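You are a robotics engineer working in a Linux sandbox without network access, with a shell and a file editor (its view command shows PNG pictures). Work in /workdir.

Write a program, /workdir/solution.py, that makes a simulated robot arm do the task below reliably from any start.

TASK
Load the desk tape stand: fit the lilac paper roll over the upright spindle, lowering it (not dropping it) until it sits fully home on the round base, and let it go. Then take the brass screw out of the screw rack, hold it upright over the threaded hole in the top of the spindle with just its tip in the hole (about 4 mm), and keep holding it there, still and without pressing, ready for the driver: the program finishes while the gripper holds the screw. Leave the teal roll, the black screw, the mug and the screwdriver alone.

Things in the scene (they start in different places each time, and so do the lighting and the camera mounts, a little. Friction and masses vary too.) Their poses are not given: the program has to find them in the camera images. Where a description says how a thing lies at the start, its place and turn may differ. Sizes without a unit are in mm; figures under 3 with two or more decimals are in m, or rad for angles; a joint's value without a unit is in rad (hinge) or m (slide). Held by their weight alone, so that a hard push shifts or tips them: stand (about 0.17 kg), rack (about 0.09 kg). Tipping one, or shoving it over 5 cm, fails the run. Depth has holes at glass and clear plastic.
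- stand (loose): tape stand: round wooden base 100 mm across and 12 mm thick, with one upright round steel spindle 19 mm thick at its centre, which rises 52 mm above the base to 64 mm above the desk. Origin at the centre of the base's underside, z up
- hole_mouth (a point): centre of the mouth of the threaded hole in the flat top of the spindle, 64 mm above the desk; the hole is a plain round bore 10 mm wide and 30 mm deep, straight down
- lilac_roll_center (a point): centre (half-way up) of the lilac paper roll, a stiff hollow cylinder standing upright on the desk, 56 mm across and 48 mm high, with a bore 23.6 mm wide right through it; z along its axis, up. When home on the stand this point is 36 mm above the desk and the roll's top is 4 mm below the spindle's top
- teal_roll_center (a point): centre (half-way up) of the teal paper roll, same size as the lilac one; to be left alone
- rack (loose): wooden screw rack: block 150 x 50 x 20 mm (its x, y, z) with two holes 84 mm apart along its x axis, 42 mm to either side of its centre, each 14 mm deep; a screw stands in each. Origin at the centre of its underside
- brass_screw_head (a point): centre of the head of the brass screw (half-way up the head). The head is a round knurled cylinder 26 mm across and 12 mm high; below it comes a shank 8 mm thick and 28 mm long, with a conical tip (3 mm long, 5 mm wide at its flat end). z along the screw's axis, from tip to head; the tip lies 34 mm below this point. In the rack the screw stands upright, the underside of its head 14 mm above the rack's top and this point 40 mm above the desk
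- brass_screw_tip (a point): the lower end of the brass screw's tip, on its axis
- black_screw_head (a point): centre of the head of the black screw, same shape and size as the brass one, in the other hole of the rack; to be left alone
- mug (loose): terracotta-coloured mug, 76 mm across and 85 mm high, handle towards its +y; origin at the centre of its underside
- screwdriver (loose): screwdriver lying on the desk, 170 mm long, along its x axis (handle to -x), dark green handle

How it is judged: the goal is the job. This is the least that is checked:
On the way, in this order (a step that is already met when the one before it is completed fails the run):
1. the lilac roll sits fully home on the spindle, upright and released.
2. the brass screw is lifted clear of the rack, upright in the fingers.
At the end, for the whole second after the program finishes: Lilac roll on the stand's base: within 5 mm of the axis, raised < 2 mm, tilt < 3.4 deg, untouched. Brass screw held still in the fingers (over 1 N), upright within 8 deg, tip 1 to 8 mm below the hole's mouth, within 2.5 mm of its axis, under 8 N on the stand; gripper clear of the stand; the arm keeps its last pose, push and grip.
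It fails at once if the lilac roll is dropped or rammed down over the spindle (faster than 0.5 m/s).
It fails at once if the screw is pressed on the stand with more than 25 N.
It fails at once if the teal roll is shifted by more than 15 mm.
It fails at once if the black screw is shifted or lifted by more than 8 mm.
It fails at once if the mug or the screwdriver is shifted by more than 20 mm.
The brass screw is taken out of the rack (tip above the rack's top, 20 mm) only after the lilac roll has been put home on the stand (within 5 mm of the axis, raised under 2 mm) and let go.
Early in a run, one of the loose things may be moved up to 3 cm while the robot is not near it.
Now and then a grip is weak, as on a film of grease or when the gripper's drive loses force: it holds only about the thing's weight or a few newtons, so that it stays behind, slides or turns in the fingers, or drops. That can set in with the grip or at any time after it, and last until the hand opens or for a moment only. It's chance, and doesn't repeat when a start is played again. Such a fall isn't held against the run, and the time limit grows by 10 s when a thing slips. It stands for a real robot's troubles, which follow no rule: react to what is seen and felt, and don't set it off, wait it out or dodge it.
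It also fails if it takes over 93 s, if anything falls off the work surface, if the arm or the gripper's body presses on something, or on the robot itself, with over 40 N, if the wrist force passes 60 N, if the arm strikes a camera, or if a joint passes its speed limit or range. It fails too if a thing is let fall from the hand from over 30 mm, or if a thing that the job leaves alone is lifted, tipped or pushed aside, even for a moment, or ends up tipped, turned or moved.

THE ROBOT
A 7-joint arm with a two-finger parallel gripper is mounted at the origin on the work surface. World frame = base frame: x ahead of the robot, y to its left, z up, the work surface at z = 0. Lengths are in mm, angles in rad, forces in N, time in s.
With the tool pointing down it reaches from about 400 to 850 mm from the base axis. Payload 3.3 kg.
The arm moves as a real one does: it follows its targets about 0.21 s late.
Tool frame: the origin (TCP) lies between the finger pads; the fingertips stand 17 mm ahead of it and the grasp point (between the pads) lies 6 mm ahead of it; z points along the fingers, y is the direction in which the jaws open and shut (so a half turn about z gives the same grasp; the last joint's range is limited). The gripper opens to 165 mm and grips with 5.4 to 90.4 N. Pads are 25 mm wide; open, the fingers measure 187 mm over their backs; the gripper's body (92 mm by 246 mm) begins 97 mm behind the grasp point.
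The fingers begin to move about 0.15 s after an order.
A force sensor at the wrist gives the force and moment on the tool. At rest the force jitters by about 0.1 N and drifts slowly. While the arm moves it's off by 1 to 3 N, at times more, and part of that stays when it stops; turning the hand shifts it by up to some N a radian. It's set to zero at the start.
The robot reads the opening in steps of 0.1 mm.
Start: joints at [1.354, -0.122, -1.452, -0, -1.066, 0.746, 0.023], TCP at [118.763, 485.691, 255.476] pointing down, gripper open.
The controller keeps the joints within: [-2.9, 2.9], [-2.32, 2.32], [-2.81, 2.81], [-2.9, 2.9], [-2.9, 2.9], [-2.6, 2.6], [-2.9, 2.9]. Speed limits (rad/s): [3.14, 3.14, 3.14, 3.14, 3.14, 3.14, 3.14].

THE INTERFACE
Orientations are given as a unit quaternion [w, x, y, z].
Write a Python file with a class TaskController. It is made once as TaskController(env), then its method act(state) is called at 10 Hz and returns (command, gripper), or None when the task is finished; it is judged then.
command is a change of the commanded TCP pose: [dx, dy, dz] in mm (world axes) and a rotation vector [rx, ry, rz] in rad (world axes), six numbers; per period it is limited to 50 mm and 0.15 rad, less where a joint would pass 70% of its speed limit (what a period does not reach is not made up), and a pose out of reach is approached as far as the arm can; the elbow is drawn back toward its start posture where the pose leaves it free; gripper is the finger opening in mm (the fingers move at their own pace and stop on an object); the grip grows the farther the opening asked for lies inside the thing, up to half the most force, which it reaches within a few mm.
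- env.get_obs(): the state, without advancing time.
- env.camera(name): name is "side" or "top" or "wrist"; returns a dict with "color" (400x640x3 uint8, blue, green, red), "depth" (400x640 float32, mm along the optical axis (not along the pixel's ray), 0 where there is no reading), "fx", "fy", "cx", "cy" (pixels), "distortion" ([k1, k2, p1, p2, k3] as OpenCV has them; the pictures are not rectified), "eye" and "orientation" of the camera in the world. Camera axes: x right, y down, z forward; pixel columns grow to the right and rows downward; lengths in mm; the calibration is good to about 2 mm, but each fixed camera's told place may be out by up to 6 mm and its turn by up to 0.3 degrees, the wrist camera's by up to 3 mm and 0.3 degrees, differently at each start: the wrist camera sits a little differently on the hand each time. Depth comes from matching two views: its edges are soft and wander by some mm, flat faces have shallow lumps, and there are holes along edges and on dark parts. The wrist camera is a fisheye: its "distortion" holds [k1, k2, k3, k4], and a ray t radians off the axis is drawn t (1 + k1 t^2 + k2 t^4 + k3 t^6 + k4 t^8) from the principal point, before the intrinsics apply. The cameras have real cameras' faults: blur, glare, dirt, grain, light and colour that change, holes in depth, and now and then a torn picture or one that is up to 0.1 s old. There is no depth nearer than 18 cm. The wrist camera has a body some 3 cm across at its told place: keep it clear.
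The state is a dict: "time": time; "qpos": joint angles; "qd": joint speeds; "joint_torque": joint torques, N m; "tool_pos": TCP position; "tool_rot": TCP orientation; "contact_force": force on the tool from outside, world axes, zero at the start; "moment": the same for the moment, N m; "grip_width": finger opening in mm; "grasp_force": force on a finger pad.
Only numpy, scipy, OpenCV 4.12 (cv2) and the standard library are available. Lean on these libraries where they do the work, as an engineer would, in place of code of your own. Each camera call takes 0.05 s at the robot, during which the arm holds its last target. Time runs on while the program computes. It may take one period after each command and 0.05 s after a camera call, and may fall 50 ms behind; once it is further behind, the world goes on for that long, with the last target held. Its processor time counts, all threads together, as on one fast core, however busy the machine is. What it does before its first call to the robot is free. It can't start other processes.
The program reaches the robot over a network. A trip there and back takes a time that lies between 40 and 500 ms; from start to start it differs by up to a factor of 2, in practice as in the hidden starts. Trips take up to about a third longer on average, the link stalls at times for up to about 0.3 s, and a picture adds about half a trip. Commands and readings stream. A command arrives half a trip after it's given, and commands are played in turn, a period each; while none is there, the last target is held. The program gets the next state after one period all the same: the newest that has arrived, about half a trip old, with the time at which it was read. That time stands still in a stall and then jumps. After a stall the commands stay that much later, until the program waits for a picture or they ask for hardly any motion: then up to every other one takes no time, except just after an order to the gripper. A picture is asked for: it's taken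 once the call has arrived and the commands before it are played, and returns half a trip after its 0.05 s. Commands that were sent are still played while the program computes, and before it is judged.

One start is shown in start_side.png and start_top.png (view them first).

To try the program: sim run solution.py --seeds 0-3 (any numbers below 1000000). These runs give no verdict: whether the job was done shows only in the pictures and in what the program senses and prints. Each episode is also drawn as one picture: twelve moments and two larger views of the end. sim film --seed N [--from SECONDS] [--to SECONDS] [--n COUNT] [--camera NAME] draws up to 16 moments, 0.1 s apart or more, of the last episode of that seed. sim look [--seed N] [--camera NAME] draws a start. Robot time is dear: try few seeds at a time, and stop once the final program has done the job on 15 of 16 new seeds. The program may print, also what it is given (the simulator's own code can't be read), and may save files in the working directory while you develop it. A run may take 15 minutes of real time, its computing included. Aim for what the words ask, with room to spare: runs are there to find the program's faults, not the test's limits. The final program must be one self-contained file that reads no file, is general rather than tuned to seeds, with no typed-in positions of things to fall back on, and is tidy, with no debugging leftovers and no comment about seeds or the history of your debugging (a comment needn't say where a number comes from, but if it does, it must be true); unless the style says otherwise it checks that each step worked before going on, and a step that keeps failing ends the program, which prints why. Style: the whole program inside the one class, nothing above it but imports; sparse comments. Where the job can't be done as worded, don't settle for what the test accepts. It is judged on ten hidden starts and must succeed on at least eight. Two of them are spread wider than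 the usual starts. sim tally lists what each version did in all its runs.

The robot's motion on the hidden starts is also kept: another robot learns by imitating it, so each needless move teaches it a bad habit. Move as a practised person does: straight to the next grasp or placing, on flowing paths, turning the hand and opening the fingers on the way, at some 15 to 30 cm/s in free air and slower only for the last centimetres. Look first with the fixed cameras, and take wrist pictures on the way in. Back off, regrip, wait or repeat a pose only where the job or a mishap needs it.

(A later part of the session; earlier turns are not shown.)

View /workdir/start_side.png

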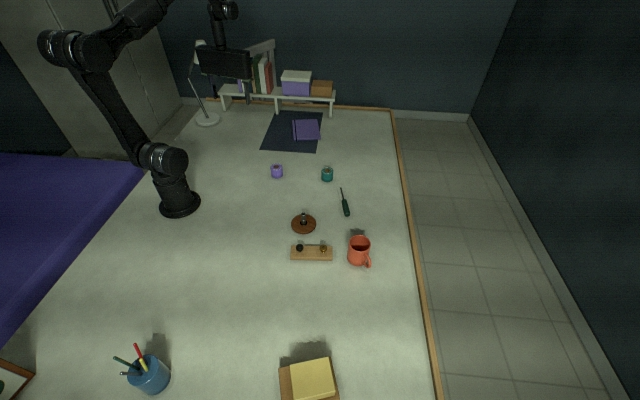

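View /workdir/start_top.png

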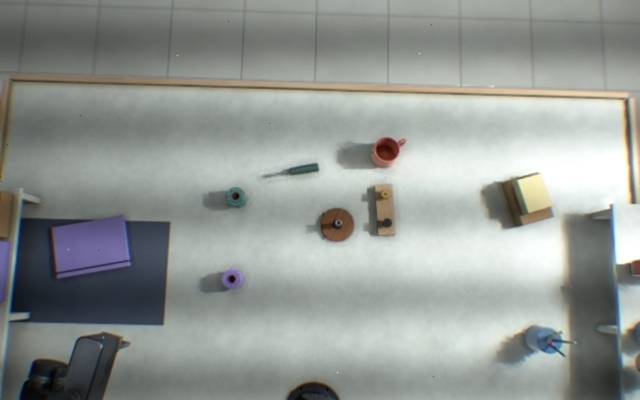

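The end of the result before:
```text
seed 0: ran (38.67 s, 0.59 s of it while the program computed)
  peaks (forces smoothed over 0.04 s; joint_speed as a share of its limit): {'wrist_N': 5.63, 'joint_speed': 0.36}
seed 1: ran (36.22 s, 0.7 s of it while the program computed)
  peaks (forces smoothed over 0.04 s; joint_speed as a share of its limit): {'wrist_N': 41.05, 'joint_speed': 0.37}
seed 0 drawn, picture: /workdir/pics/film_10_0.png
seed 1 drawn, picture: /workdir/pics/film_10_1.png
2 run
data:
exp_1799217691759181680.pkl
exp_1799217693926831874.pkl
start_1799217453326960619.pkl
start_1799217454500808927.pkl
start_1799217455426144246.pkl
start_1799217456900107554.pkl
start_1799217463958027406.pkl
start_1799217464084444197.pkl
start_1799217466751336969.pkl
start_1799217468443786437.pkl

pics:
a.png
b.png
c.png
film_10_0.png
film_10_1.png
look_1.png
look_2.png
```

```bash
cd /workdir; cat > v3.py <<'E'
import pickle,glob,cv2,numpy as np
from scipy.spatial.transform import Rotation as R
np.set_printoptions(precision=2,suppress=True,linewidth=200)
for j,f in enumerate(sorted(glob.glob('data/exp_*'))):
    log,pics,o=pickle.load(open(f,'rb'))
    t=[p[1]['color'][:330] for p in pics]
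    cv2.imwrite('pics/e%d.png'%j,np.vstack([np.hstack(t[i:i+3]) for i in (0,3,6,9)]))
    if j==0 or 1:
      for st,p,y,g in log[::(1 if j==0 else 3)]:
        r=R.from_quat(st['tool_rot'],scalar_first=True)*R.from_euler('xz',[np.pi,y]).inv()
        print('%.2f'%st['time'],p.round(),st['tool_pos']-p,(r.as_rotvec()*1000).round(),st['contact_force'].round(1),g,round(st['grip_width'],1),round(st['grasp_force'],1),file=open('log%d.txt'%j,'a'))
E
rm -f log?.txt; python3 v3.py; cat log0.txt | cut -c1-120| sed 's/  */ /g'
```

View /workdir/pics/e0.png

View /workdir/pics/film_10_1.png

```text
0.00 [120. 484. 253.] [-1.03 0.57 0.27] [-4. 1. 2.] [0. 0. 0.] 80 165.2 0.0
2.33 [123. 483. 252.] [-4.23 2.26 1.05] [-4. 1. 9.] [-0.1 0. 0. ] 80 165.2 0.0
2.43 [128. 480. 251.] [-9.12 4.94 2.32] [-4. 1. 19.] [-0.2 0.1 -0. ] 80 165.2 0.0
2.53 [134. 476. 249.] [-15.77 8.59 4.04] [-4. 1. 33.] [-0. 0.2 0. ] 80 165.2 0.0
2.62 [143. 472. 247.] [-24.05 13.12 6.19] [-4. 1. 50.] [-0.1 0.1 0.1] 80 165.2 0.0
2.73 [152. 467. 244.] [-33.86 18.49 8.75] [-4. 1. 70.] [-0.1 0.2 -0.3] 80 165.2 0.0
2.83 [164. 460. 241.] [-44.98 24.52 12.28] [-2. 0. 93.] [-0. 0.3 0.1] 80 150.8 0.0
2.93 [176. 454. 238.] [-55.72 30.51 15.65] [ 1. -0. 117.] [-0.4 0.1 0.5] 80 125.7 0.0
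3.02 [190. 446. 234.] [-65.44 36.23 18.71] [ 2. -1. 137.] [-0.1 -0.2 0.2] 80 101.7 0.0
3.12 [205. 438. 231.] [-74.08 41.54 21.45] [ 4. -1. 154.] [-0.2 -0.1 0.5] 80 83.1 0.0
3.23 [220. 429. 227.] [-81.41 45.86 23.68] [ 4. -2. 170.] [ 0.1 0.5 -0.9] 80 80.4 0.0
3.33 [237. 420. 222.] [-89.58 50.25 25.89] [ 4. -2. 186.] [-0.7 0.6 -0.5] 80 80.0 0.0
3.43 [254. 411. 218.] [-95.46 53.42 27.47] [ 4. -2. 199.] [ 0.2 -0.1 0.7] 80 80.0 0.0
3.52 [272. 401. 213.] [-102.49 57.28 29.31] [ 4. -2. 213.] [-2.1 0.4 -0.5] 80 80.0 0.0
3.62 [290. 391. 209.] [-108.28 60.4 30.8 ] [ 3. -2. 225.] [-0.1 -0.2 -1.3] 80 80.0 0.0
3.73 [308. 381. 204.] [-112.2 62.6 31.83] [ 3. -2. 233.] [-0.1 0.6 -0.5] 80 80.0 0.0
3.83 [327. 371. 199.] [-116.34 64.66 32.85] [ 3. -2. 242.] [-0.7 0.2 -0.4] 80 80.0 0.0
3.92 [346. 360. 194.] [-122.41 67.5 34.28] [ 2. -1. 254.] [-1.9 0.5 -1.4] 80 80.0 0.0
4.03 [365. 350. 189.] [-123.85 67.5 34.54] [ 1. -0. 256.] [-2. 0.4 -0.9] 80 80.0 0.0
4.12 [384. 340. 184.] [-125.54 68.37 35.84] [ 2. -1. 259.] [-0.8 -0.4 0.4] 80 80.0 0.0
4.22 [402. 330. 179.] [-126.48 68.76 36.59] [ 2. -2. 261.] [-0.2 -0.8 -0.6] 80 80.0 0.0
4.33 [421. 320. 175.] [-125.18 67.79 36.35] [ 2. -2. 258.] [-1. -0.7 1.1] 80 80.0 0.0
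4.42 [438. 310. 170.] [-126.1 68.14 36.59] [ 1. -1. 259.] [-0.8 -1.2 1.2] 80 80.0 0.0
4.53 [456. 300. 166.] [-124.68 67.26 36.01] [ 1. -1. 256.] [1.1 0.4 0.7] 80 80.0 0.0
4.62 [472. 291. 161.] [-122.79 65.78 34.47] [ 1. -1. 251.] [ 1. -0.3 0.5] 80 80.0 0.0
4.72 [488. 283. 157.] [-122.24 64.54 33.35] [ -0. -0. 249.] [-0.3 -1.1 0. ] 80 80.0 0.0
4.81 [502. 275. 153.] [-120.91 63.04 32.73] [ -1. 1. 245.] [-1.1 -0.2 0.5] 80 80.0 0.0
4.93 [516. 267. 150.] [-112.17 58.09 30.41] [ -1. 1. 226.] [-1.5 -0.4 0. ] 80 80.0 0.0
5.02 [529. 260. 147.] [-109.74 56.76 29.78] [ -1. 1. 221.] [-1.5 -1.2 1.1] 80 80.0 0.0
5.12 [540. 254. 144.] [-101.8 52.45 27.77] [ -1. 1. 205.] [-0.4 -1.2 0.4] 80 80.0 0.0
5.23 [550. 249. 141.] [-93.02 47.92 25.56] [ -0. -0. 187.] [-0.7 1.1 -0.7] 80 80.0 0.0
5.33 [558. 244. 139.] [-86.11 44.51 23.9 ] [ 0. -1. 173.] [-2.4 -0.8 0.3] 80 80.0 0.0
5.42 [564. 241. 137.] [-76.83 40.47 21.98] [ 1. -2. 155.] [-1.4 -0.7 -1.1] 80 80.0 0.0
5.53 [569. 238. 136.] [-66.69 36.13 19.76] [ 1. -3. 136.] [-0.5 -0.3 0.7] 80 80.0 0.0
5.62 [572. 236. 135.] [-57.25 31.54 17.41] [ 1. -3. 117.] [-1.6 0.5 -0.2] 80 80.0 0.0
5.72 [573. 236. 135.] [-44.93 25.19 14.2 ] [ 1. -3. 93.] [-1.5 0.1 -0.6] 80 80.0 0.0
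5.83 [573. 236. 135.] [-33.09 18.91 11.11] [ 1. -3. 68.] [-1.1 -0.2 0. ] 80 80.0 0.0
6.53 [573. 236. 135.] [-0.49 0.94 2.76] [ 1. -3. 1.] [-1.4 -0.4 -0. ] 80 80.0 0.0
6.62 [573. 236. 135.] [-0.24 0.82 2.72] [ 1. -3. 0.] [-1.4 0. -0. ] 80 80.0 0.0
6.73 [573. 236. 135.] [-0.12 0.75 2.68] [ 1. -3. 0.] [-1.6 -0.2 0.1] 80 80.0 0.0
6.83 [573. 234. 135.] [0.11 2.48 2.7 ] [ 1. -3. 3.] [-1.5 -0. 0.1] 50 80.0 0.0
7.52 [573. 229. 135.] [0.63 7.42 2.8 ] [ 1. -3. 12.] [-1.7 -0.1 0.1] 50 80.0 0.0
7.60 [572. 221. 135.] [ 1.64 15.61 3.01] [ 1. -3. 26.] [-1.5 -0.1 0.1] 50 80.0 0.0
7.73 [570. 210. 134.] [ 3.03 26.59 3.31] [ 1. -3. 45.] [-1.5 -0.1 0.2] 50 80.0 0.0
7.83 [569. 197. 134.] [ 4.62 40. 3.66] [ 1. -3. 68.] [-1.5 -0.1 0.2] 50 80.0 0.0
7.92 [567. 181. 134.] [ 6.47 55.51 4.07] [ 1. -3. 95.] [-1.7 -0.2 0.2] 50 80.0 0.0
8.03 [565. 163. 133.] [ 8.62 72.71 4.54] [ 1. -4. 125.] [-1.5 0.2 0.1] 50 61.7 0.0
8.12 [563. 144. 133.] [11.6 89.56 5. ] [ 3. -7. 155.] [-0.3 0.6 0.3] 50 51.4 0.0
8.22 [560. 124. 132.] [ 12.76 103.62 5.2 ] [ 2. -5. 180.] [-1.8 0.8 -0.4] 50 50.2 0.0
8.33 [558. 103. 131.] [ 13.82 114.98 5.48] [ 1. -4. 199.] [-2.1 0.2 0. ] 50 50.0 0.0
8.43 [555. 81. 131.] [ 15.09 126.32 5.88] [ 1. -4. 218.] [-1.4 0.3 0.3] 50 50.0 0.0
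8.53 [553. 58. 130.] [ 16.11 134.96 6.24] [ 1. -4. 233.] [-2.1 0.4 -0.5] 50 50.0 0.0
8.63 [550. 35. 130.] [ 16.78 140.36 6.46] [ 1. -4. 242.] [-1.9 0.8 -0.1] 50 50.0 0.0
8.73 [547. 13. 129.] [ 17.38 145.16 6.62] [ 1. -4. 250.] [-1.1 -0.2 -0.6] 50 50.0 0.0
8.83 [545. -9. 129.] [ 17.77 148.05 6.71] [ 1. -4. 255.] [-1.1 -0.4 -0.1] 50 50.0 0.0
8.92 [542. -31. 128.] [ 18.34 152.48 6.85] [ 1. -4. 263.] [-3.4 0.8 -0.6] 50 50.0 0.0
9.01 [540. -51. 127.] [ 18.5 153.42 6.9 ] [ 0. -4. 265.] [-2.6 0.1 -1.4] 50 50.0 0.0
9.09 [538. -70. 127.] [ 18.63 154.29 6.93] [ 0. -4. 266.] [-2.5 -0. -0.8] 50 50.0 0.0
9.22 [536. -88. 126.] [ 17.19 142.01 6.62] [ 0. -4. 244.] [-0.6 0.3 0.4] 50 50.0 0.0
9.32 [ 534. -103. 126.] [ 16.29 135.12 6.45] [ -0. -4. 232.] [-2.5 0.1 0.1] 50 50.0 0.0
9.43 [ 532. -117. 126.] [ 14.8 124.37 6.16] [ -0. -3. 214.] [-2.4 0.6 0.6] 50 50.0 0.0
9.52 [ 531. -128. 125.] [ 13.7 116.93 5.96] [ -0. -3. 201.] [-2.9 0.3 -0.1] 50 50.0 0.0
9.61 [ 530. -136. 125.] [ 12.11 105.13 5.66] [ -0. -2. 180.] [-3. 0.7 0.1] 50 50.0 0.0
9.72 [ 529. -141. 125.] [ 9.69 85.77 5.16] [ -0. -2. 145.] [-1.8 -0.4 -0.4] 50 50.0 0.0
9.82 [ 529. -143. 125.] [ 7.45 69.03 4.74] [ -1. -2. 114.] [-1.4 0.5 0.7] 50 50.0 0.0
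9.93 [ 529. -143. 125.] [ 5. 52.17 4.72] [-1. -2. 85.] [-2.7 0.1 -0.5] 50 50.0 0.0
10.02 [ 529. -143. 125.] [ 2.62 38.74 4.3 ] [-1. -2. 62.] [-2.4 0.7 -0.2] 50 50.0 0.0
10.12 [ 529. -143. 125.] [ 0.09 25.67 2.8 ] [-0. 1. 41.] [-2. -0. 0.3] 50 50.0 0.0
10.22 [ 529. -143. 125.] [-0.59 16.04 2.35] [-0. 1. 25.] [-2.3 -0.1 0.4] 50 50.0 0.0
10.31 [ 529. -143. 125.] [-0.25 9.88 2.36] [-1. -2. 15.] [-1.6 -0.5 0.1] 50 50.0 0.0
10.43 [ 529. -143. 125.] [0.35 4.38 2.41] [-1. -4. 6.] [-2.5 0.1 0.3] 50 50.0 0.0
10.53 [ 529. -141. 125.] [1.03 0.12 2.34] [-1. -5. -1.] [-2.5 0.3 -0. ] 50 50.0 0.0
11.26 [ 527. -134. 125.] [ 1.37 -7.38 2.14] [ -1. -2. -16.] [-2.2 0.7 -0.1] 50 50.0 0.0
11.35 [ 525. -125. 126.] [ 3.7 -16.93 1.65] [ -1. -2. -35.] [-2.1 0.8 -0.2] 50 50.0 0.0
11.46 [ 522. -112. 127.] [ 6.89 -29.54 1. ] [ -1. -3. -59.] [-2.3 0.6 -0. ] 50 50.0 0.0
11.55 [518. -97. 127.] [ 10.62 -44.74 0.22] [ -1. -3. -89.] [-2.2 0.5 0.1] 50 50.0 0.0
11.62 [514. -80. 128.] [ 14.83 -62.11 -0.68] [ -1. -3. -124.] [-2.5 0.5 -0.2] 50 50.0 0.0
11.76 [510. -61. 129.] [ 20.1 -79.96 -1.38] [ -1. -5. -158.] [-2.1 -0.2 -0.1] 50 50.0 0.0
11.86 [505. -40. 130.] [ 26.3 -96.19 -1.71] [ -2. -11. -189.] [-1.5 -0.4 0.5] 50 50.0 0.0
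11.96 [500. -19. 131.] [ 28.15 -108.99 -2.62] [ -1. -8. -215.] [-1.7 -0.5 0.5] 50 50.0 0.0
12.06 [495. 3. 132.] [ 29.9 -119.25 -3.36] [ -1. -6. -236.] [-1.9 0.3 -0.3] 50 50.0 0.0
12.13 [489. 24. 134.] [ 32.39 -131.28 -4. ] [ -0. -5. -260.] [-2.2 0.1 -0.6] 50 50.0 0.0
12.26 [484. 46. 135.] [ 33.07 -134.03 -4.16] [ -0. -5. -266.] [-2.1 1. -0.1] 50 50.0 0.0
12.35 [479. 66. 136.] [ 34.15 -138.53 -4.37] [ 0. -5. -275.] [-1.4 -0.4 -0.8] 50 50.0 0.0
12.43 [475. 85. 137.] [ 35.06 -141.87 -4.5 ] [ 0. -5. -282.] [-2. -1.1 0.3] 50 50.0 0.0
12.56 [471. 102. 138.] [ 33.29 -133.92 -4.03] [ 0. -5. -266.] [-1.7 -0.1 0.8] 50 50.0 0.0
12.66 [467. 118. 138.] [ 31.91 -127.96 -3.7 ] [ 1. -5. -254.] [-2. -0.6 1.2] 50 50.0 0.0
12.72 [464. 130. 139.] [ 31.89 -127.99 -3.7 ] [ 1. -5. -254.] [-3. -1.4 1.8] 50 50.0 0.0
12.86 [462. 140. 140.] [ 26.52 -107.18 -2.62] [ 1. -4. -213.] [-2. -0.1 -0.5] 50 50.0 0.0
12.94 [460. 146. 140.] [ 23.36 -95.55 -2.04] [ 1. -3. -190.] [-0.8 0.7 0.9] 50 50.0 0.0
13.05 [460. 148. 140.] [ 18.06 -75.27 -1.07] [ 1. -1. -148.] [-2.7 1.3 0.5] 50 50.0 0.0
13.13 [460. 148. 140.] [ 14.25 -60.44 -0.32] [ 1. -1. -116.] [-1.5 1.5 1.2] 50 50.0 0.0
13.26 [460. 148. 140.] [ 9.49 -39.95 0.69] [ 1. -2. -76.] [-1. 0.9 -0.4] 50 50.0 0.0
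13.36 [460. 148. 140.] [ 5.81 -25.99 0.92] [ 1. -2. -49.] [-1.5 0.4 0. ] 50 50.0 0.0
13.46 [460. 148. 140.] [ 2.58 -15.13 0.9 ] [ 1. -1. -28.] [-2. -0.5 0.1] 50 50.0 0.0
13.53 [460. 148. 140.] [ 0.7 -9.1 1.04] [ 1. -1. -17.] [-2.4 0.4 -0.7] 50 50.0 0.0
13.65 [460. 148. 140.] [-0.34 -3.13 2.09] [ 2. -2. -6.] [-1.3 0.2 -0.3] 50 50.0 0.0
13.75 [460. 148. 140.] [-0.86 -0.61 2.62] [ 2. -3. -14.] [-1.4 -0.1 0.1] 80 50.0 0.0
14.45 [461. 147. 140.] [-1.48 1.51 2.53] [ 1. -3. -44.] [-2. -0.1 -0.2] 80 50.0 0.0
14.55 [463. 146. 140.] [-3.02 2.67 2.54] [ 1. -3. -96.] [-1.9 -0.1 -0.2] 80 50.0 0.0
14.67 [465. 144. 140.] [-5.06 4.14 2.54] [ 1. -3. -164.] [-1.7 -0.1 -0.2] 80 50.0 0.0
14.77 [467. 143. 140.] [-7.52 5.88 2.54] [ 2. -3. -245.] [-1.7 -0.1 -0.2] 80 50.0 0.0
14.87 [470. 141. 140.] [-10.26 7.86 2.55] [ 2. -3. -335.] [-1.9 -0.2 -0.2] 80 50.4 0.0
14.96 [473. 138. 140.] [-13.09 10.07 2.57] [ 2. -3. -425.] [-2. -0.6 -0.2] 80 66.3 0.0
15.05 [476. 136. 140.] [-15.66 12.07 2.58] [ 2. -3. -505.] [-1.9 -0. 0. ] 80 78.0 0.0
15.16 [480. 134. 140.] [-17.7 13.53 2.59] [ 2. -3. -572.] [-1.9 -0.3 -0.1] 80 79.8 0.0
15.27 [483. 132. 140.] [-19.18 14.51 2.59] [ 2. -3. -621.] [-2. 0.7 -0. ] 80 80.0 0.0
15.33 [486. 129. 140.] [-21.02 15.76 2.59] [ 2. -3. -682.] [-1.4 -0.6 -0.4] 80 80.0 0.0
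15.46 [489. 127. 140.] [-21.05 15.66 2.6 ] [ 2. -3. -685.] [-1.7 -0.3 -0. ] 80 80.0 0.0
15.53 [492. 125. 140.] [-21.77 16.09 2.6 ] [ 2. -3. -710.] [-1.6 0.3 0. ] 80 80.0 0.0
15.67 [495. 124. 140.] [-20.19 14.84 2.61] [ 2. -3. -661.] [-1.6 0.2 -0.7] 80 80.0 0.0
15.76 [497. 122. 140.] [-19.33 14.19 2.61] [ 2. -2. -634.] [-0.7 0.7 -1.2] 80 80.0 0.0
15.85 [498. 121. 140.] [-17.94 13.22 2.61] [ 2. -2. -589.] [-1. -0.2 0.3] 80 80.0 0.0
15.97 [499. 120. 140.] [-15.2 11.31 2.6 ] [ 2. -2. -498.] [-0.6 -0.7 0.8] 80 80.0 0.0
16.03 [500. 120. 140.] [-13.47 10.09 2.6 ] [ 2. -2. -439.] [-0.8 -0.4 -0.1] 80 80.0 0.0
16.16 [500. 120. 140.] [-9.76 7.5 2.59] [ 2. -1. -318.] [-0.4 1.1 0.3] 80 80.0 0.0
16.26 [500. 120. 140.] [-7.08 5.6 2.58] [ 2. -1. -231.] [ 0.3 0.7 -0. ] 80 80.0 0.0
16.36 [500. 120. 140.] [-4.68 3.85 2.58] [ 2. -1. -155.] [-0.2 0.5 -0.1] 80 80.0 0.0
16.45 [500. 120. 140.] [-2.67 2.38 2.57] [ 2. -1. -98.] [ 0.4 0.7 -0.3] 80 80.0 0.0
16.57 [500. 120. 140.] [-0.38 0.72 2.56] [ 2. -2. -47.] [-0.1 0.4 -0.4] 80 80.0 0.0
16.67 [500. 120. 140.] [ 1.14 -0.33 2.57] [ 3. -4. -22.] [ 0.3 -0.3 0.1] 80 80.0 0.0
16.76 [500. 120. 140.] [ 0.99 -0.28 2.58] [ 3. -3. -4.] [0.2 0.4 0.1] 110 80.0 0.0
17.47 [499. 121. 140.] [ 0.35 -0.37 2.58] [ 4. 0. 23.] [ 0.4 0.5 -0. ] 110 80.0 0.0
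17.56 [499. 121. 140.] [ 0.57 -1.05 2.58] [ 4. -0. 51.] [ 0.3 0.5 -0.1] 110 80.0 0.0
17.67 [499. 123. 140.] [ 0.87 -2.01 2.58] [ 4. -0. 89.] [ 0.3 0.5 -0. ] 110 80.0 0.0
17.77 [498. 124. 140.] [ 1.27 -3.27 2.58] [ 4. -0. 137.] [ 0.2 0.5 -0.1] 110 80.0 0.0
17.84 [498. 125. 140.] [ 1.78 -4.81 2.58] [ 4. -0. 193.] [0.3 0.7 0. ] 110 80.0 0.0
17.96 [497. 127. 140.] [ 2.32 -6.46 2.58] [ 4. -0. 252.] [ 0.4 0.6 -0.4] 110 90.7 0.0
18.06 [497. 129. 140.] [ 2.88 -8.13 2.58] [ 4. -0. 312.] [ 0.6 0.7 -0.1] 110 107.2 0.0
18.14 [496. 131. 140.] [ 3.47 -9.86 2.58] [ 4. -1. 373.] [ 0.7 0.2 -0. ] 110 109.6 0.0
18.23 [495. 134. 140.] [ 4.07 -11.55 2.58] [ 4. -1. 434.] [ 0.1 -0. 0.4] 110 109.9 0.0
18.36 [494. 136. 140.] [ 4.52 -12.58 2.58] [ 4. -1. 472.] [0.4 0.1 0.1] 110 110.0 0.0
18.46 [493. 139. 140.] [ 5.01 -13.79 2.58] [ 4. -1. 518.] [ 0.1 -0.1 0. ] 110 110.0 0.0
18.56 [493. 142. 140.] [ 5.47 -14.87 2.58] [ 4. -1. 559.] [-0.2 -0.3 0.1] 110 110.0 0.0
18.66 [492. 145. 140.] [ 5.9 -15.81 2.58] [ 4. -1. 595.] [ 0.2 -0.4 -0.2] 110 110.0 0.0
18.75 [491. 148. 140.] [ 6.32 -16.79 2.58] [ 4. -1. 633.] [-0.1 -0.3 0.9] 110 110.0 0.0
18.84 [490. 151. 140.] [ 6.73 -17.65 2.63] [ 4. -1. 668.] [-0.3 0.2 0.3] 110 110.0 0.0
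18.96 [489. 154. 140.] [ 7.08 -17.7 2.88] [ 4. -2. 677.] [-0.2 -0.2 -0.2] 110 110.0 0.0
19.04 [488. 157. 140.] [ 7.57 -18.48 3.1 ] [ 4. -3. 710.] [-0.9 -0.7 -0.1] 110 110.0 0.0
19.17 [487. 160. 140.] [ 7.68 -17.96 3.35] [ 4. -4. 700.] [-1.3 -1.6 0.2] 110 110.0 0.0
19.26 [486. 163. 140.] [ 7.81 -18.29 3.35] [ 3. -4. 718.] [-0. -1.2 -0.4] 110 110.0 0.0
19.37 [485. 166. 140.] [ 7.75 -18.03 3.35] [ 3. -4. 714.] [-0.8 -1.2 -0.1] 110 110.0 0.0
19.45 [484. 169. 140.] [ 7.89 -18.52 3.35] [ 3. -4. 731.] [-1. -1. 0.3] 110 110.0 0.0
19.54 [483. 172. 140.] [ 7.86 -18.66 3.36] [ 3. -4. 736.] [-1.4 -1.4 -0.3] 110 110.0 0.0
19.67 [482. 174. 140.] [ 7.35 -17.7 3.36] [ 2. -3. 700.] [-2.9 -0.8 0.3] 110 110.0 0.0
19.77 [481. 177. 140.] [ 7.07 -17.36 3.36] [ 2. -3. 686.] [-0.9 -1.1 0. ] 110 110.0 0.0
19.86 [480. 180. 140.] [ 6.9 -17.12 3.37] [ 2. -3. 677.] [-2. -0.5 -0.5] 110 110.0 0.0
19.95 [480. 182. 140.] [ 6.74 -16.73 3.38] [ 1. -3. 662.] [-2. -0.1 -0.2] 110 110.0 0.0
20.06 [479. 184. 140.] [ 6.35 -15.73 3.38] [ 1. -3. 624.] [-3.6 0.4 0.3] 110 110.0 0.0
20.15 [478. 186. 140.] [ 6.07 -15.09 3.39] [ 1. -3. 601.] [-2.9 0.3 0.6] 110 110.0 0.0
20.27 [478. 188. 140.] [ 5.48 -13.63 3.4 ] [ 0. -3. 548.] [-1.3 1.2 -0.2] 110 110.0 0.0
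20.37 [477. 190. 140.] [ 5.02 -12.52 3.41] [ 0. -3. 508.] [-2.4 0.1 0.4] 110 110.0 0.0
20.45 [477. 191. 140.] [ 4.66 -11.71 3.41] [ -0. -3. 478.] [-1.8 1. -1.2] 110 110.0 0.0
20.57 [476. 192. 140.] [ 3.94 -9.94 3.42] [ -0. -3. 414.] [-2.8 0.3 -0.1] 110 110.0 0.0
20.65 [476. 193. 140.] [ 3.47 -8.82 3.41] [ -0. -3. 373.] [-2.9 0.8 -0.1] 110 110.0 0.0
20.76 [476. 193. 140.] [ 2.7 -7.05 3.21] [ -1. -2. 308.] [-2.9 0.7 -0.4] 110 110.0 0.0
20.85 [476. 193. 140.] [ 1.93 -5.51 2.99] [ -1. -2. 250.] [-3. 0.8 -0.3] 110 110.0 0.0
20.96 [476. 193. 140.] [ 1.06 -3.71 2.72] [ -1. -1. 183.] [-3. 1.2 -0.3] 110 110.0 0.0
21.06 [476. 193. 140.] [ 0.41 -2.26 2.56] [ -1. -1. 129.] [-3.1 1. 0.1] 110 110.0 0.0
21.16 [476. 193. 140.] [-0.04 -0.98 2.55] [-1. -0. 85.] [-2.4 1.8 -0.5] 110 110.0 0.0
21.26 [476. 193. 140.] [-0.41 0.06 2.55] [-2. -0. 50.] [-3.1 2. -0.3] 110 110.0 0.0
21.34 [476. 193. 140.] [-0.6 0.69 2.55] [-2. -0. 30.] [-2.8 1.7 -0. ] 110 110.0 0.0
21.47 [476. 193. 140.] [-0.71 1.23 2.57] [-3. -1. 12.] [-2.9 1.5 0.1] 110 110.0 0.0
21.55 [476. 193. 141.] [-0.6 1.85 1.51] [-3. -1. -5.] [-2.8 1.9 0.2] 140 110.0 0.0
22.27 [475. 192. 144.] [ 0.54 2.33 -1.54] [ -3. -2. -44.] [-2.6 1.6 -0. ] 140 110.0 0.0
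22.37 [475. 190. 149.] [ 1.23 4.07 -6.32] [ -3. -2. -96.] [-2.9 1.7 0.1] 140 110.0 0.0
22.46 [474. 188. 155.] [ 2.09 6.41 -12.57] [ -3. -2. -164.] [-2.8 1.6 0.1] 140 110.0 0.0
22.56 [473. 185. 163.] [ 3.1 9.24 -20.06] [ -3. -3. -245.] [-2.7 1.5 0.2] 140 110.0 0.0
22.66 [472. 182. 171.] [ 4.34 12.45 -28.43] [ -3. -3. -335.] [-2.8 1.5 0.2] 140 110.0 0.0
22.75 [471. 178. 180.] [ 5.92 15.9 -37.26] [ -2. -3. -426.] [-2.5 1.5 -0.2] 140 122.6 0.0
22.87 [469. 174. 190.] [ 7.17 18.94 -45.37] [ -2. -4. -504.] [-2.5 1.7 -0.3] 140 138.3 0.0
22.97 [468. 171. 200.] [ 7.7 21.44 -51.74] [ -2. -3. -570.] [-2.4 2. 0.1] 140 139.8 0.0
23.07 [467. 167. 210.] [ 8.42 23.23 -56.43] [ -2. -3. -621.] [-2.6 1.7 -0.7] 140 140.0 0.0
23.16 [465. 163. 220.] [ 9. 24.61 -60.1 ] [ -2. -4. -661.] [-2.5 1. -0.8] 140 140.0 0.0
23.23 [464. 160. 229.] [ 9.63 26.2 -64.32] [ -2. -4. -708.] [-2.3 1. -0.3] 140 140.0 0.0
23.37 [463. 156. 237.] [ 9.32 24.8 -60.79] [ -1. -4. -670.] [-3.3 0.7 -0.2] 140 140.0 0.0
23.43 [462. 154. 245.] [ 9.58 25.26 -62.14] [ -1. -4. -686.] [-2.7 1.8 -0.3] 140 140.0 0.0
23.55 [461. 151. 251.] [ 9.05 23.28 -57.17] [ -1. -5. -633.] [-3. 0.6 -0.2] 140 140.0 0.0
23.67 [460. 149. 256.] [ 8.28 20.6 -50.47] [ -1. -5. -561.] [-3.6 0.1 0.7] 140 140.0 0.0
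23.76 [460. 148. 259.] [ 7.51 18.21 -44.58] [ -1. -5. -497.] [-2.2 0.3 0.2] 140 140.0 0.0
23.86 [460. 148. 260.] [ 6.3 14.87 -36.21] [ -1. -5. -405.] [-3.1 0.7 0. ] 140 140.0 0.0
23.96 [460. 148. 260.] [ 4.79 11.39 -27.36] [ -2. -4. -310.] [-1.8 0.9 -0. ] 140 140.0 0.0
24.03 [460. 148. 260.] [ 3.61 8.93 -21.24] [ -2. -3. -244.] [-1.2 0.4 -0. ] 140 140.0 0.0
24.17 [460. 148. 260.] [ 1.94 5.14 -11.98] [ -2. -1. -145.] [-2.2 0.2 0.7] 140 140.0 0.0
24.27 [460. 148. 260.] [ 1.3 2.86 -6.55] [ -2. -1. -87.] [-1. -0.4 0.7] 140 140.0 0.0
24.37 [460. 148. 260.] [ 0.89 0.98 -2.56] [ -2. -1. -45.] [-1.6 -0.3 -0.3] 140 140.0 0.0
24.47 [460. 148. 260.] [ 0.76 -0.42 -0.18] [ -1. -1. -21.] [-1.4 -0.4 0.1] 140 140.0 0.0
24.57 [462. 149. 258.] [-1.45 -1.93 2.86] [ -1. -2. -10.] [-1.9 -0.2 -0.1] 85 140.0 0.0
25.24 [467. 153. 253.] [-7.63 -4.63 9.38] [ 1. -3. -4.] [-1.5 -0.1 0.1] 85 140.0 0.0
25.35 [476. 159. 245.] [-16.25 -10.37 17.14] [ 1. -3. -8.] [-1.6 -0.2 -0. ] 85 140.0 0.0
25.45 [487. 166. 235.] [-27.34 -17.84 27.14] [ 1. -3. -13.] [-1.5 -0.1 0. ] 85 140.0 0.0
25.53 [500. 175. 224.] [-40.35 -26.65 38.88] [ 1. -3. -20.] [-1.4 -0.1 -0.1] 85 140.0 0.0
25.66 [515. 185. 211.] [-54.72 -36.32 51.92] [ 1. -3. -27.] [-1.6 -0.2 -0.1] 85 140.0 0.0
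25.75 [530. 195. 197.] [-69.42 -46.09 65.31] [ 1. -3. -34.] [-2.2 -0.5 0.2] 85 129.3 0.0
25.86 [545. 206. 183.] [-80.42 -53.72 75.75] [ 1. -4. -40.] [-2. -0.2 0.9] 85 102.7 0.0
25.95 [560. 216. 169.] [-89.23 -59.86 83.85] [ 2. -4. -45.] [-1.9 -0.2 1.2] 85 87.8 0.0
26.05 [575. 226. 156.] [-94.31 -63.42 88.34] [ 1. -4. -48.] [-0.9 -0.6 1.1] 85 85.4 0.0
26.15 [588. 235. 145.] [-95.92 -64.59 89.69] [ 1. -3. -49.] [-1.8 -1.2 -0.2] 85 85.0 0.0
26.26 [599. 242. 135.] [-92.85 -62.54 86.89] [ 1. -3. -47.] [-1. -1. -0.2] 85 85.0 0.0
26.35 [607. 248. 127.] [-88.38 -59.53 82.85] [ 1. -3. -45.] [-1.6 -1.4 -0.5] 85 85.0 0.0
26.46 [613. 252. 122.] [-77.8 -52.35 73.26] [ 1. -3. -40.] [-1.8 1. -0.5] 85 85.0 0.0
26.55 [615. 253. 120.] [-66.03 -44.35 62.53] [ 1. -3. -34.] [-2.5 -0.7 -0.7] 85 85.0 0.0
26.66 [615. 253. 117.] [-50.11 -33.55 50.79] [ 1. -3. -26.] [-1.6 0.1 0. ] 85 85.0 0.0
26.72 [615. 253. 110.] [-41.64 -27.88 50.55] [ 2. -4. -22.] [-2.9 -0.4 0.1] 85 85.0 0.0
26.86 [615. 253. 100.] [-23.41 -15.5 44.84] [ 3. -7. -13.] [-2.1 0. 0.1] 85 85.0 0.0
26.94 [615. 253. 87.] [-14.97 -9.53 49.3 ] [ 3. -7. -8.] [-1.8 0.8 0.5] 85 85.0 0.0
27.05 [615. 253. 75.] [-7.26 -3.58 54.72] [ 3. -6. -3.] [-1.4 0.7 -0. ] 85 85.0 0.0
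27.16 [615. 253. 62.] [-3.38 0.24 62.66] [ 2. -5. 1.] [-0.9 -0.1 0.1] 85 85.0 0.0
27.26 [615. 253. 52.] [-1.85 1.49 69.83] [ 2. -4. 2.] [-1.7 -0.3 0.3] 85 85.0 0.0
27.35 [615. 253. 45.] [-1.12 1.43 73.8 ] [ 1. -3. 2.] [-2.5 -0.6 1.7] 85 85.0 0.0
27.46 [615. 253. 42.] [ 1.05 2.15 67.91] [ 3. -7. 1.] [-2. 0. -0.3] 85 85.0 0.0
27.55 [615. 253. 42.] [ 1.44 2.24 57.52] [ 4. -8. 1.] [-0.8 -0.9 0.4] 85 85.0 0.0
27.65 [615. 253. 42.] [ 0.22 1.5 44.86] [ 2. -4. 1.] [-1.2 -0.8 -0.2] 85 85.0 0.0
27.76 [615. 253. 42.] [-1.14 0.63 31.72] [ 0. -0. 1.] [-2.4 -0.8 -0.4] 85 85.0 0.0
27.86 [615. 253. 42.] [ 0.28 -0.19 22.5 ] [-2. -4. 1.] [-3.1 -0. 17.9] 85 85.0 9.2
27.95 [615. 253. 42.] [ 5.24 -2.51 21.63] [ -2. -14. -5.] [-3.8 -4.3 35.8] 85 85.0 17.7
28.06 [615. 253. 42.] [11.06 -4.81 20.37] [ -3. -27. -2.] [-0.2 -8.9 40.3] 85 85.0 20.2
28.16 [615. 253. 42.] [15.62 -5.26 19.54] [ -1. -37. -3.] [ 3. -10.2 39. ] 50 85.2 19.7
28.85 [615. 253. 42.] [20.91 -5.43 18.35] [ 2. -49. -3.] [ 6.8 -11.4 36. ] 50 85.2 18.6
28.94 [615. 253. 42.] [20.93 -5.44 18.35] [ 2. -49. -3.] [ 6.9 -11.4 36.1] 50 85.2 18.6
29.02 [615. 253. 42.] [20.93 -5.44 18.35] [ 2. -49. -3.] [ 6.8 -11.4 36.1] 50 85.2 18.6
29.16 [615. 253. 42.] [20.93 -5.44 18.35] [ 2. -49. -3.] [ 6.9 -11.3 36. ] 50 85.2 18.6
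29.26 [615. 253. 42.] [20.97 -5.48 18.37] [ 2. -50. -3.] [ 6.7 -11.9 36.8] 50 84.8 19.3
29.35 [615. 253. 42.] [15.5 -3.35 13.31] [ 5. -37. -5.] [ 4.7 -0.2 2.9] 50 68.6 0.9
29.44 [615. 253. 42.] [ 3.95 -0.44 5.27] [ 4. -12. -2.] [-1.7 0. 1.6] 50 53.9 9.6
29.54 [615. 253. 42.] [1.95 1.1 2.41] [ 4. -8. -3.] [-1.4 -0.2 -0. ] 50 50.5 3.6
29.65 [615. 253. 42.] [1.21 1.11 1.68] [ 3. -6. -2.] [-0.7 -0.2 0.6] 50 50.2 4.0
29.75 [615. 253. 42.] [0.45 0.99 1.57] [ 2. -5. -1.] [-0.9 -0.2 0.8] 50 50.2 4.0
29.84 [615. 253. 42.] [0.03 0.88 1.54] [ 2. -4. -1.] [-0.9 -0.3 0.7] 50 50.0 4.0
29.96 [615. 253. 49.] [-0.28 0.76 -5.02] [ 1. -3. -0.] [-0.7 0. 0.6] 50 50.0 4.0
30.66 [615. 253. 65.] [ -0.85 0.51 -21.39] [ 1. -2. 0.] [-0.8 0.2 0.8] 50 50.0 4.0
30.74 [615. 253. 86.] [ -0.85 0.52 -42.5 ] [ 1. -1. 1.] [-1.1 0.2 0.5] 50 50.0 3.9
30.83 [615. 253. 107.] [ -0.83 0.53 -63.59] [ 1. -1. 1.] [-1.1 0. 0.2] 50 50.0 3.6
30.93 [615. 253. 123.] [ -0.82 0.53 -79.8 ] [ 1. -1. 1.] [-1.2 0. -0.1] 50 50.0 3.4
31.06 [615. 253. 130.] [ -1.11 0.4 -85.49] [ 0. -0. 1.] [-1.5 -0.1 -1.2] 50 50.0 0.5
31.15 [615. 253. 130.] [ -1.35 0.2 -80.78] [-0. 1. 3.] [-2.2 -0.1 -1.9] 50 50.0 0.5
31.25 [615. 253. 130.] [ -0.55 0.05 -69.37] [ 0. -1. 3.] [-1.2 0.2 -0.8] 50 50.0 0.1
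31.36 [615. 253. 130.] [ 0.49 -0.39 -50.91] [ 1. -2. 0.] [-1.6 -0. 0.8] 50 50.0 0.0
31.45 [615. 253. 130.] [ 1.25 -0.78 -33.17] [ 2. -4. -1.] [-2.3 -0.6 0.9] 50 50.0 0.0
31.56 [615. 253. 130.] [ 1.62 -0.44 -14.86] [ 2. -6. -2.] [-1.1 0.2 1.7] 50 50.0 0.0
31.66 [615. 253. 130.] [ 1.29 0.08 -4.49] [ 3. -6. -1.] [-1. -0.6 0.5] 50 50.0 0.0
31.73 [612. 251. 130.] [ 3.75 2.35 -1.03] [ 2. -5. 1.] [-2.1 -0.6 1. ] 50 50.0 0.0
32.47 [604. 245. 130.] [11.04 8.47 2.11] [ 1. -2. 7.] [-1.7 -0.1 0.1] 50 50.0 0.0
32.56 [591. 237. 131.] [23.88 17.16 1.74] [ 1. -3. 13.] [-1.7 -0.2 -0. ] 50 50.0 0.0
32.67 [575. 226. 131.] [39.93 28.04 1.24] [ 1. -3. 21.] [-1.7 -0.2 0. ] 50 50.0 0.0
32.77 [557. 213. 132.] [58.11 40.36 0.68] [ 1. -3. 31.] [-2. -0.1 -0.1] 50 50.0 0.0
32.87 [537. 200. 132.] [77.81 53.61 1.39] [ 3. -6. 40.] [-1.3 -0.1 0.7] 50 50.0 0.0
32.97 [518. 187. 133.] [95.38 65.81 1.73] [ 5. -12. 49.] [-1.7 0.2 1.1] 50 50.0 0.0
33.06 [500. 175. 134.] [106.71 74.8 0.7 ] [ 3. -9. 57.] [-1.6 -0.1 0.1] 50 50.0 0.0
33.14 [484. 164. 134.] [114.21 80.83 -0.08] [ 3. -7. 63.] [-1.4 0.7 -0.1] 50 50.0 0.0
33.27 [471. 156. 135.] [110.91 77.82 0.13] [ 2. -6. 60.] [ 0.6 -0.2 0.9] 50 50.0 0.0
33.36 [463. 150. 135.] [104.75 73.47 0.64] [ 2. -6. 57.] [-1.5 0. -0.3] 50 50.0 0.0
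33.47 [460. 148. 135.] [88.64 62.29 1.5 ] [ 2. -6. 49.] [-0.5 0.5 -0.2] 50 50.0 0.0
33.56 [460. 148. 135.] [71.61 50.63 2.26] [ 2. -6. 40.] [-2.6 1.6 -0.8] 50 50.0 0.0
33.64 [460. 148. 135.] [55.59 39.91 2.88] [ 1. -4. 32.] [-0.8 0.4 1.5] 50 50.0 0.0
33.77 [460. 148. 135.] [34.15 25.22 3.53] [ 1. -2. 21.] [-0.9 -0.4 -1.1] 50 50.0 0.0
33.85 [460. 148. 135.] [22.39 16.74 3.86] [ 1. -2. 13.] [-1.4 -0.2 0.6] 50 50.0 0.0
33.97 [460. 148. 135.] [10.38 7.17 4.06] [ 0. -2. 4.] [-1.5 -2.5 -0.2] 50 50.0 0.0
34.07 [460. 148. 135.] [4.69 3.36 3.77] [ 1. -3. -1.] [-2. -1. -0.] 50 50.0 0.0
```

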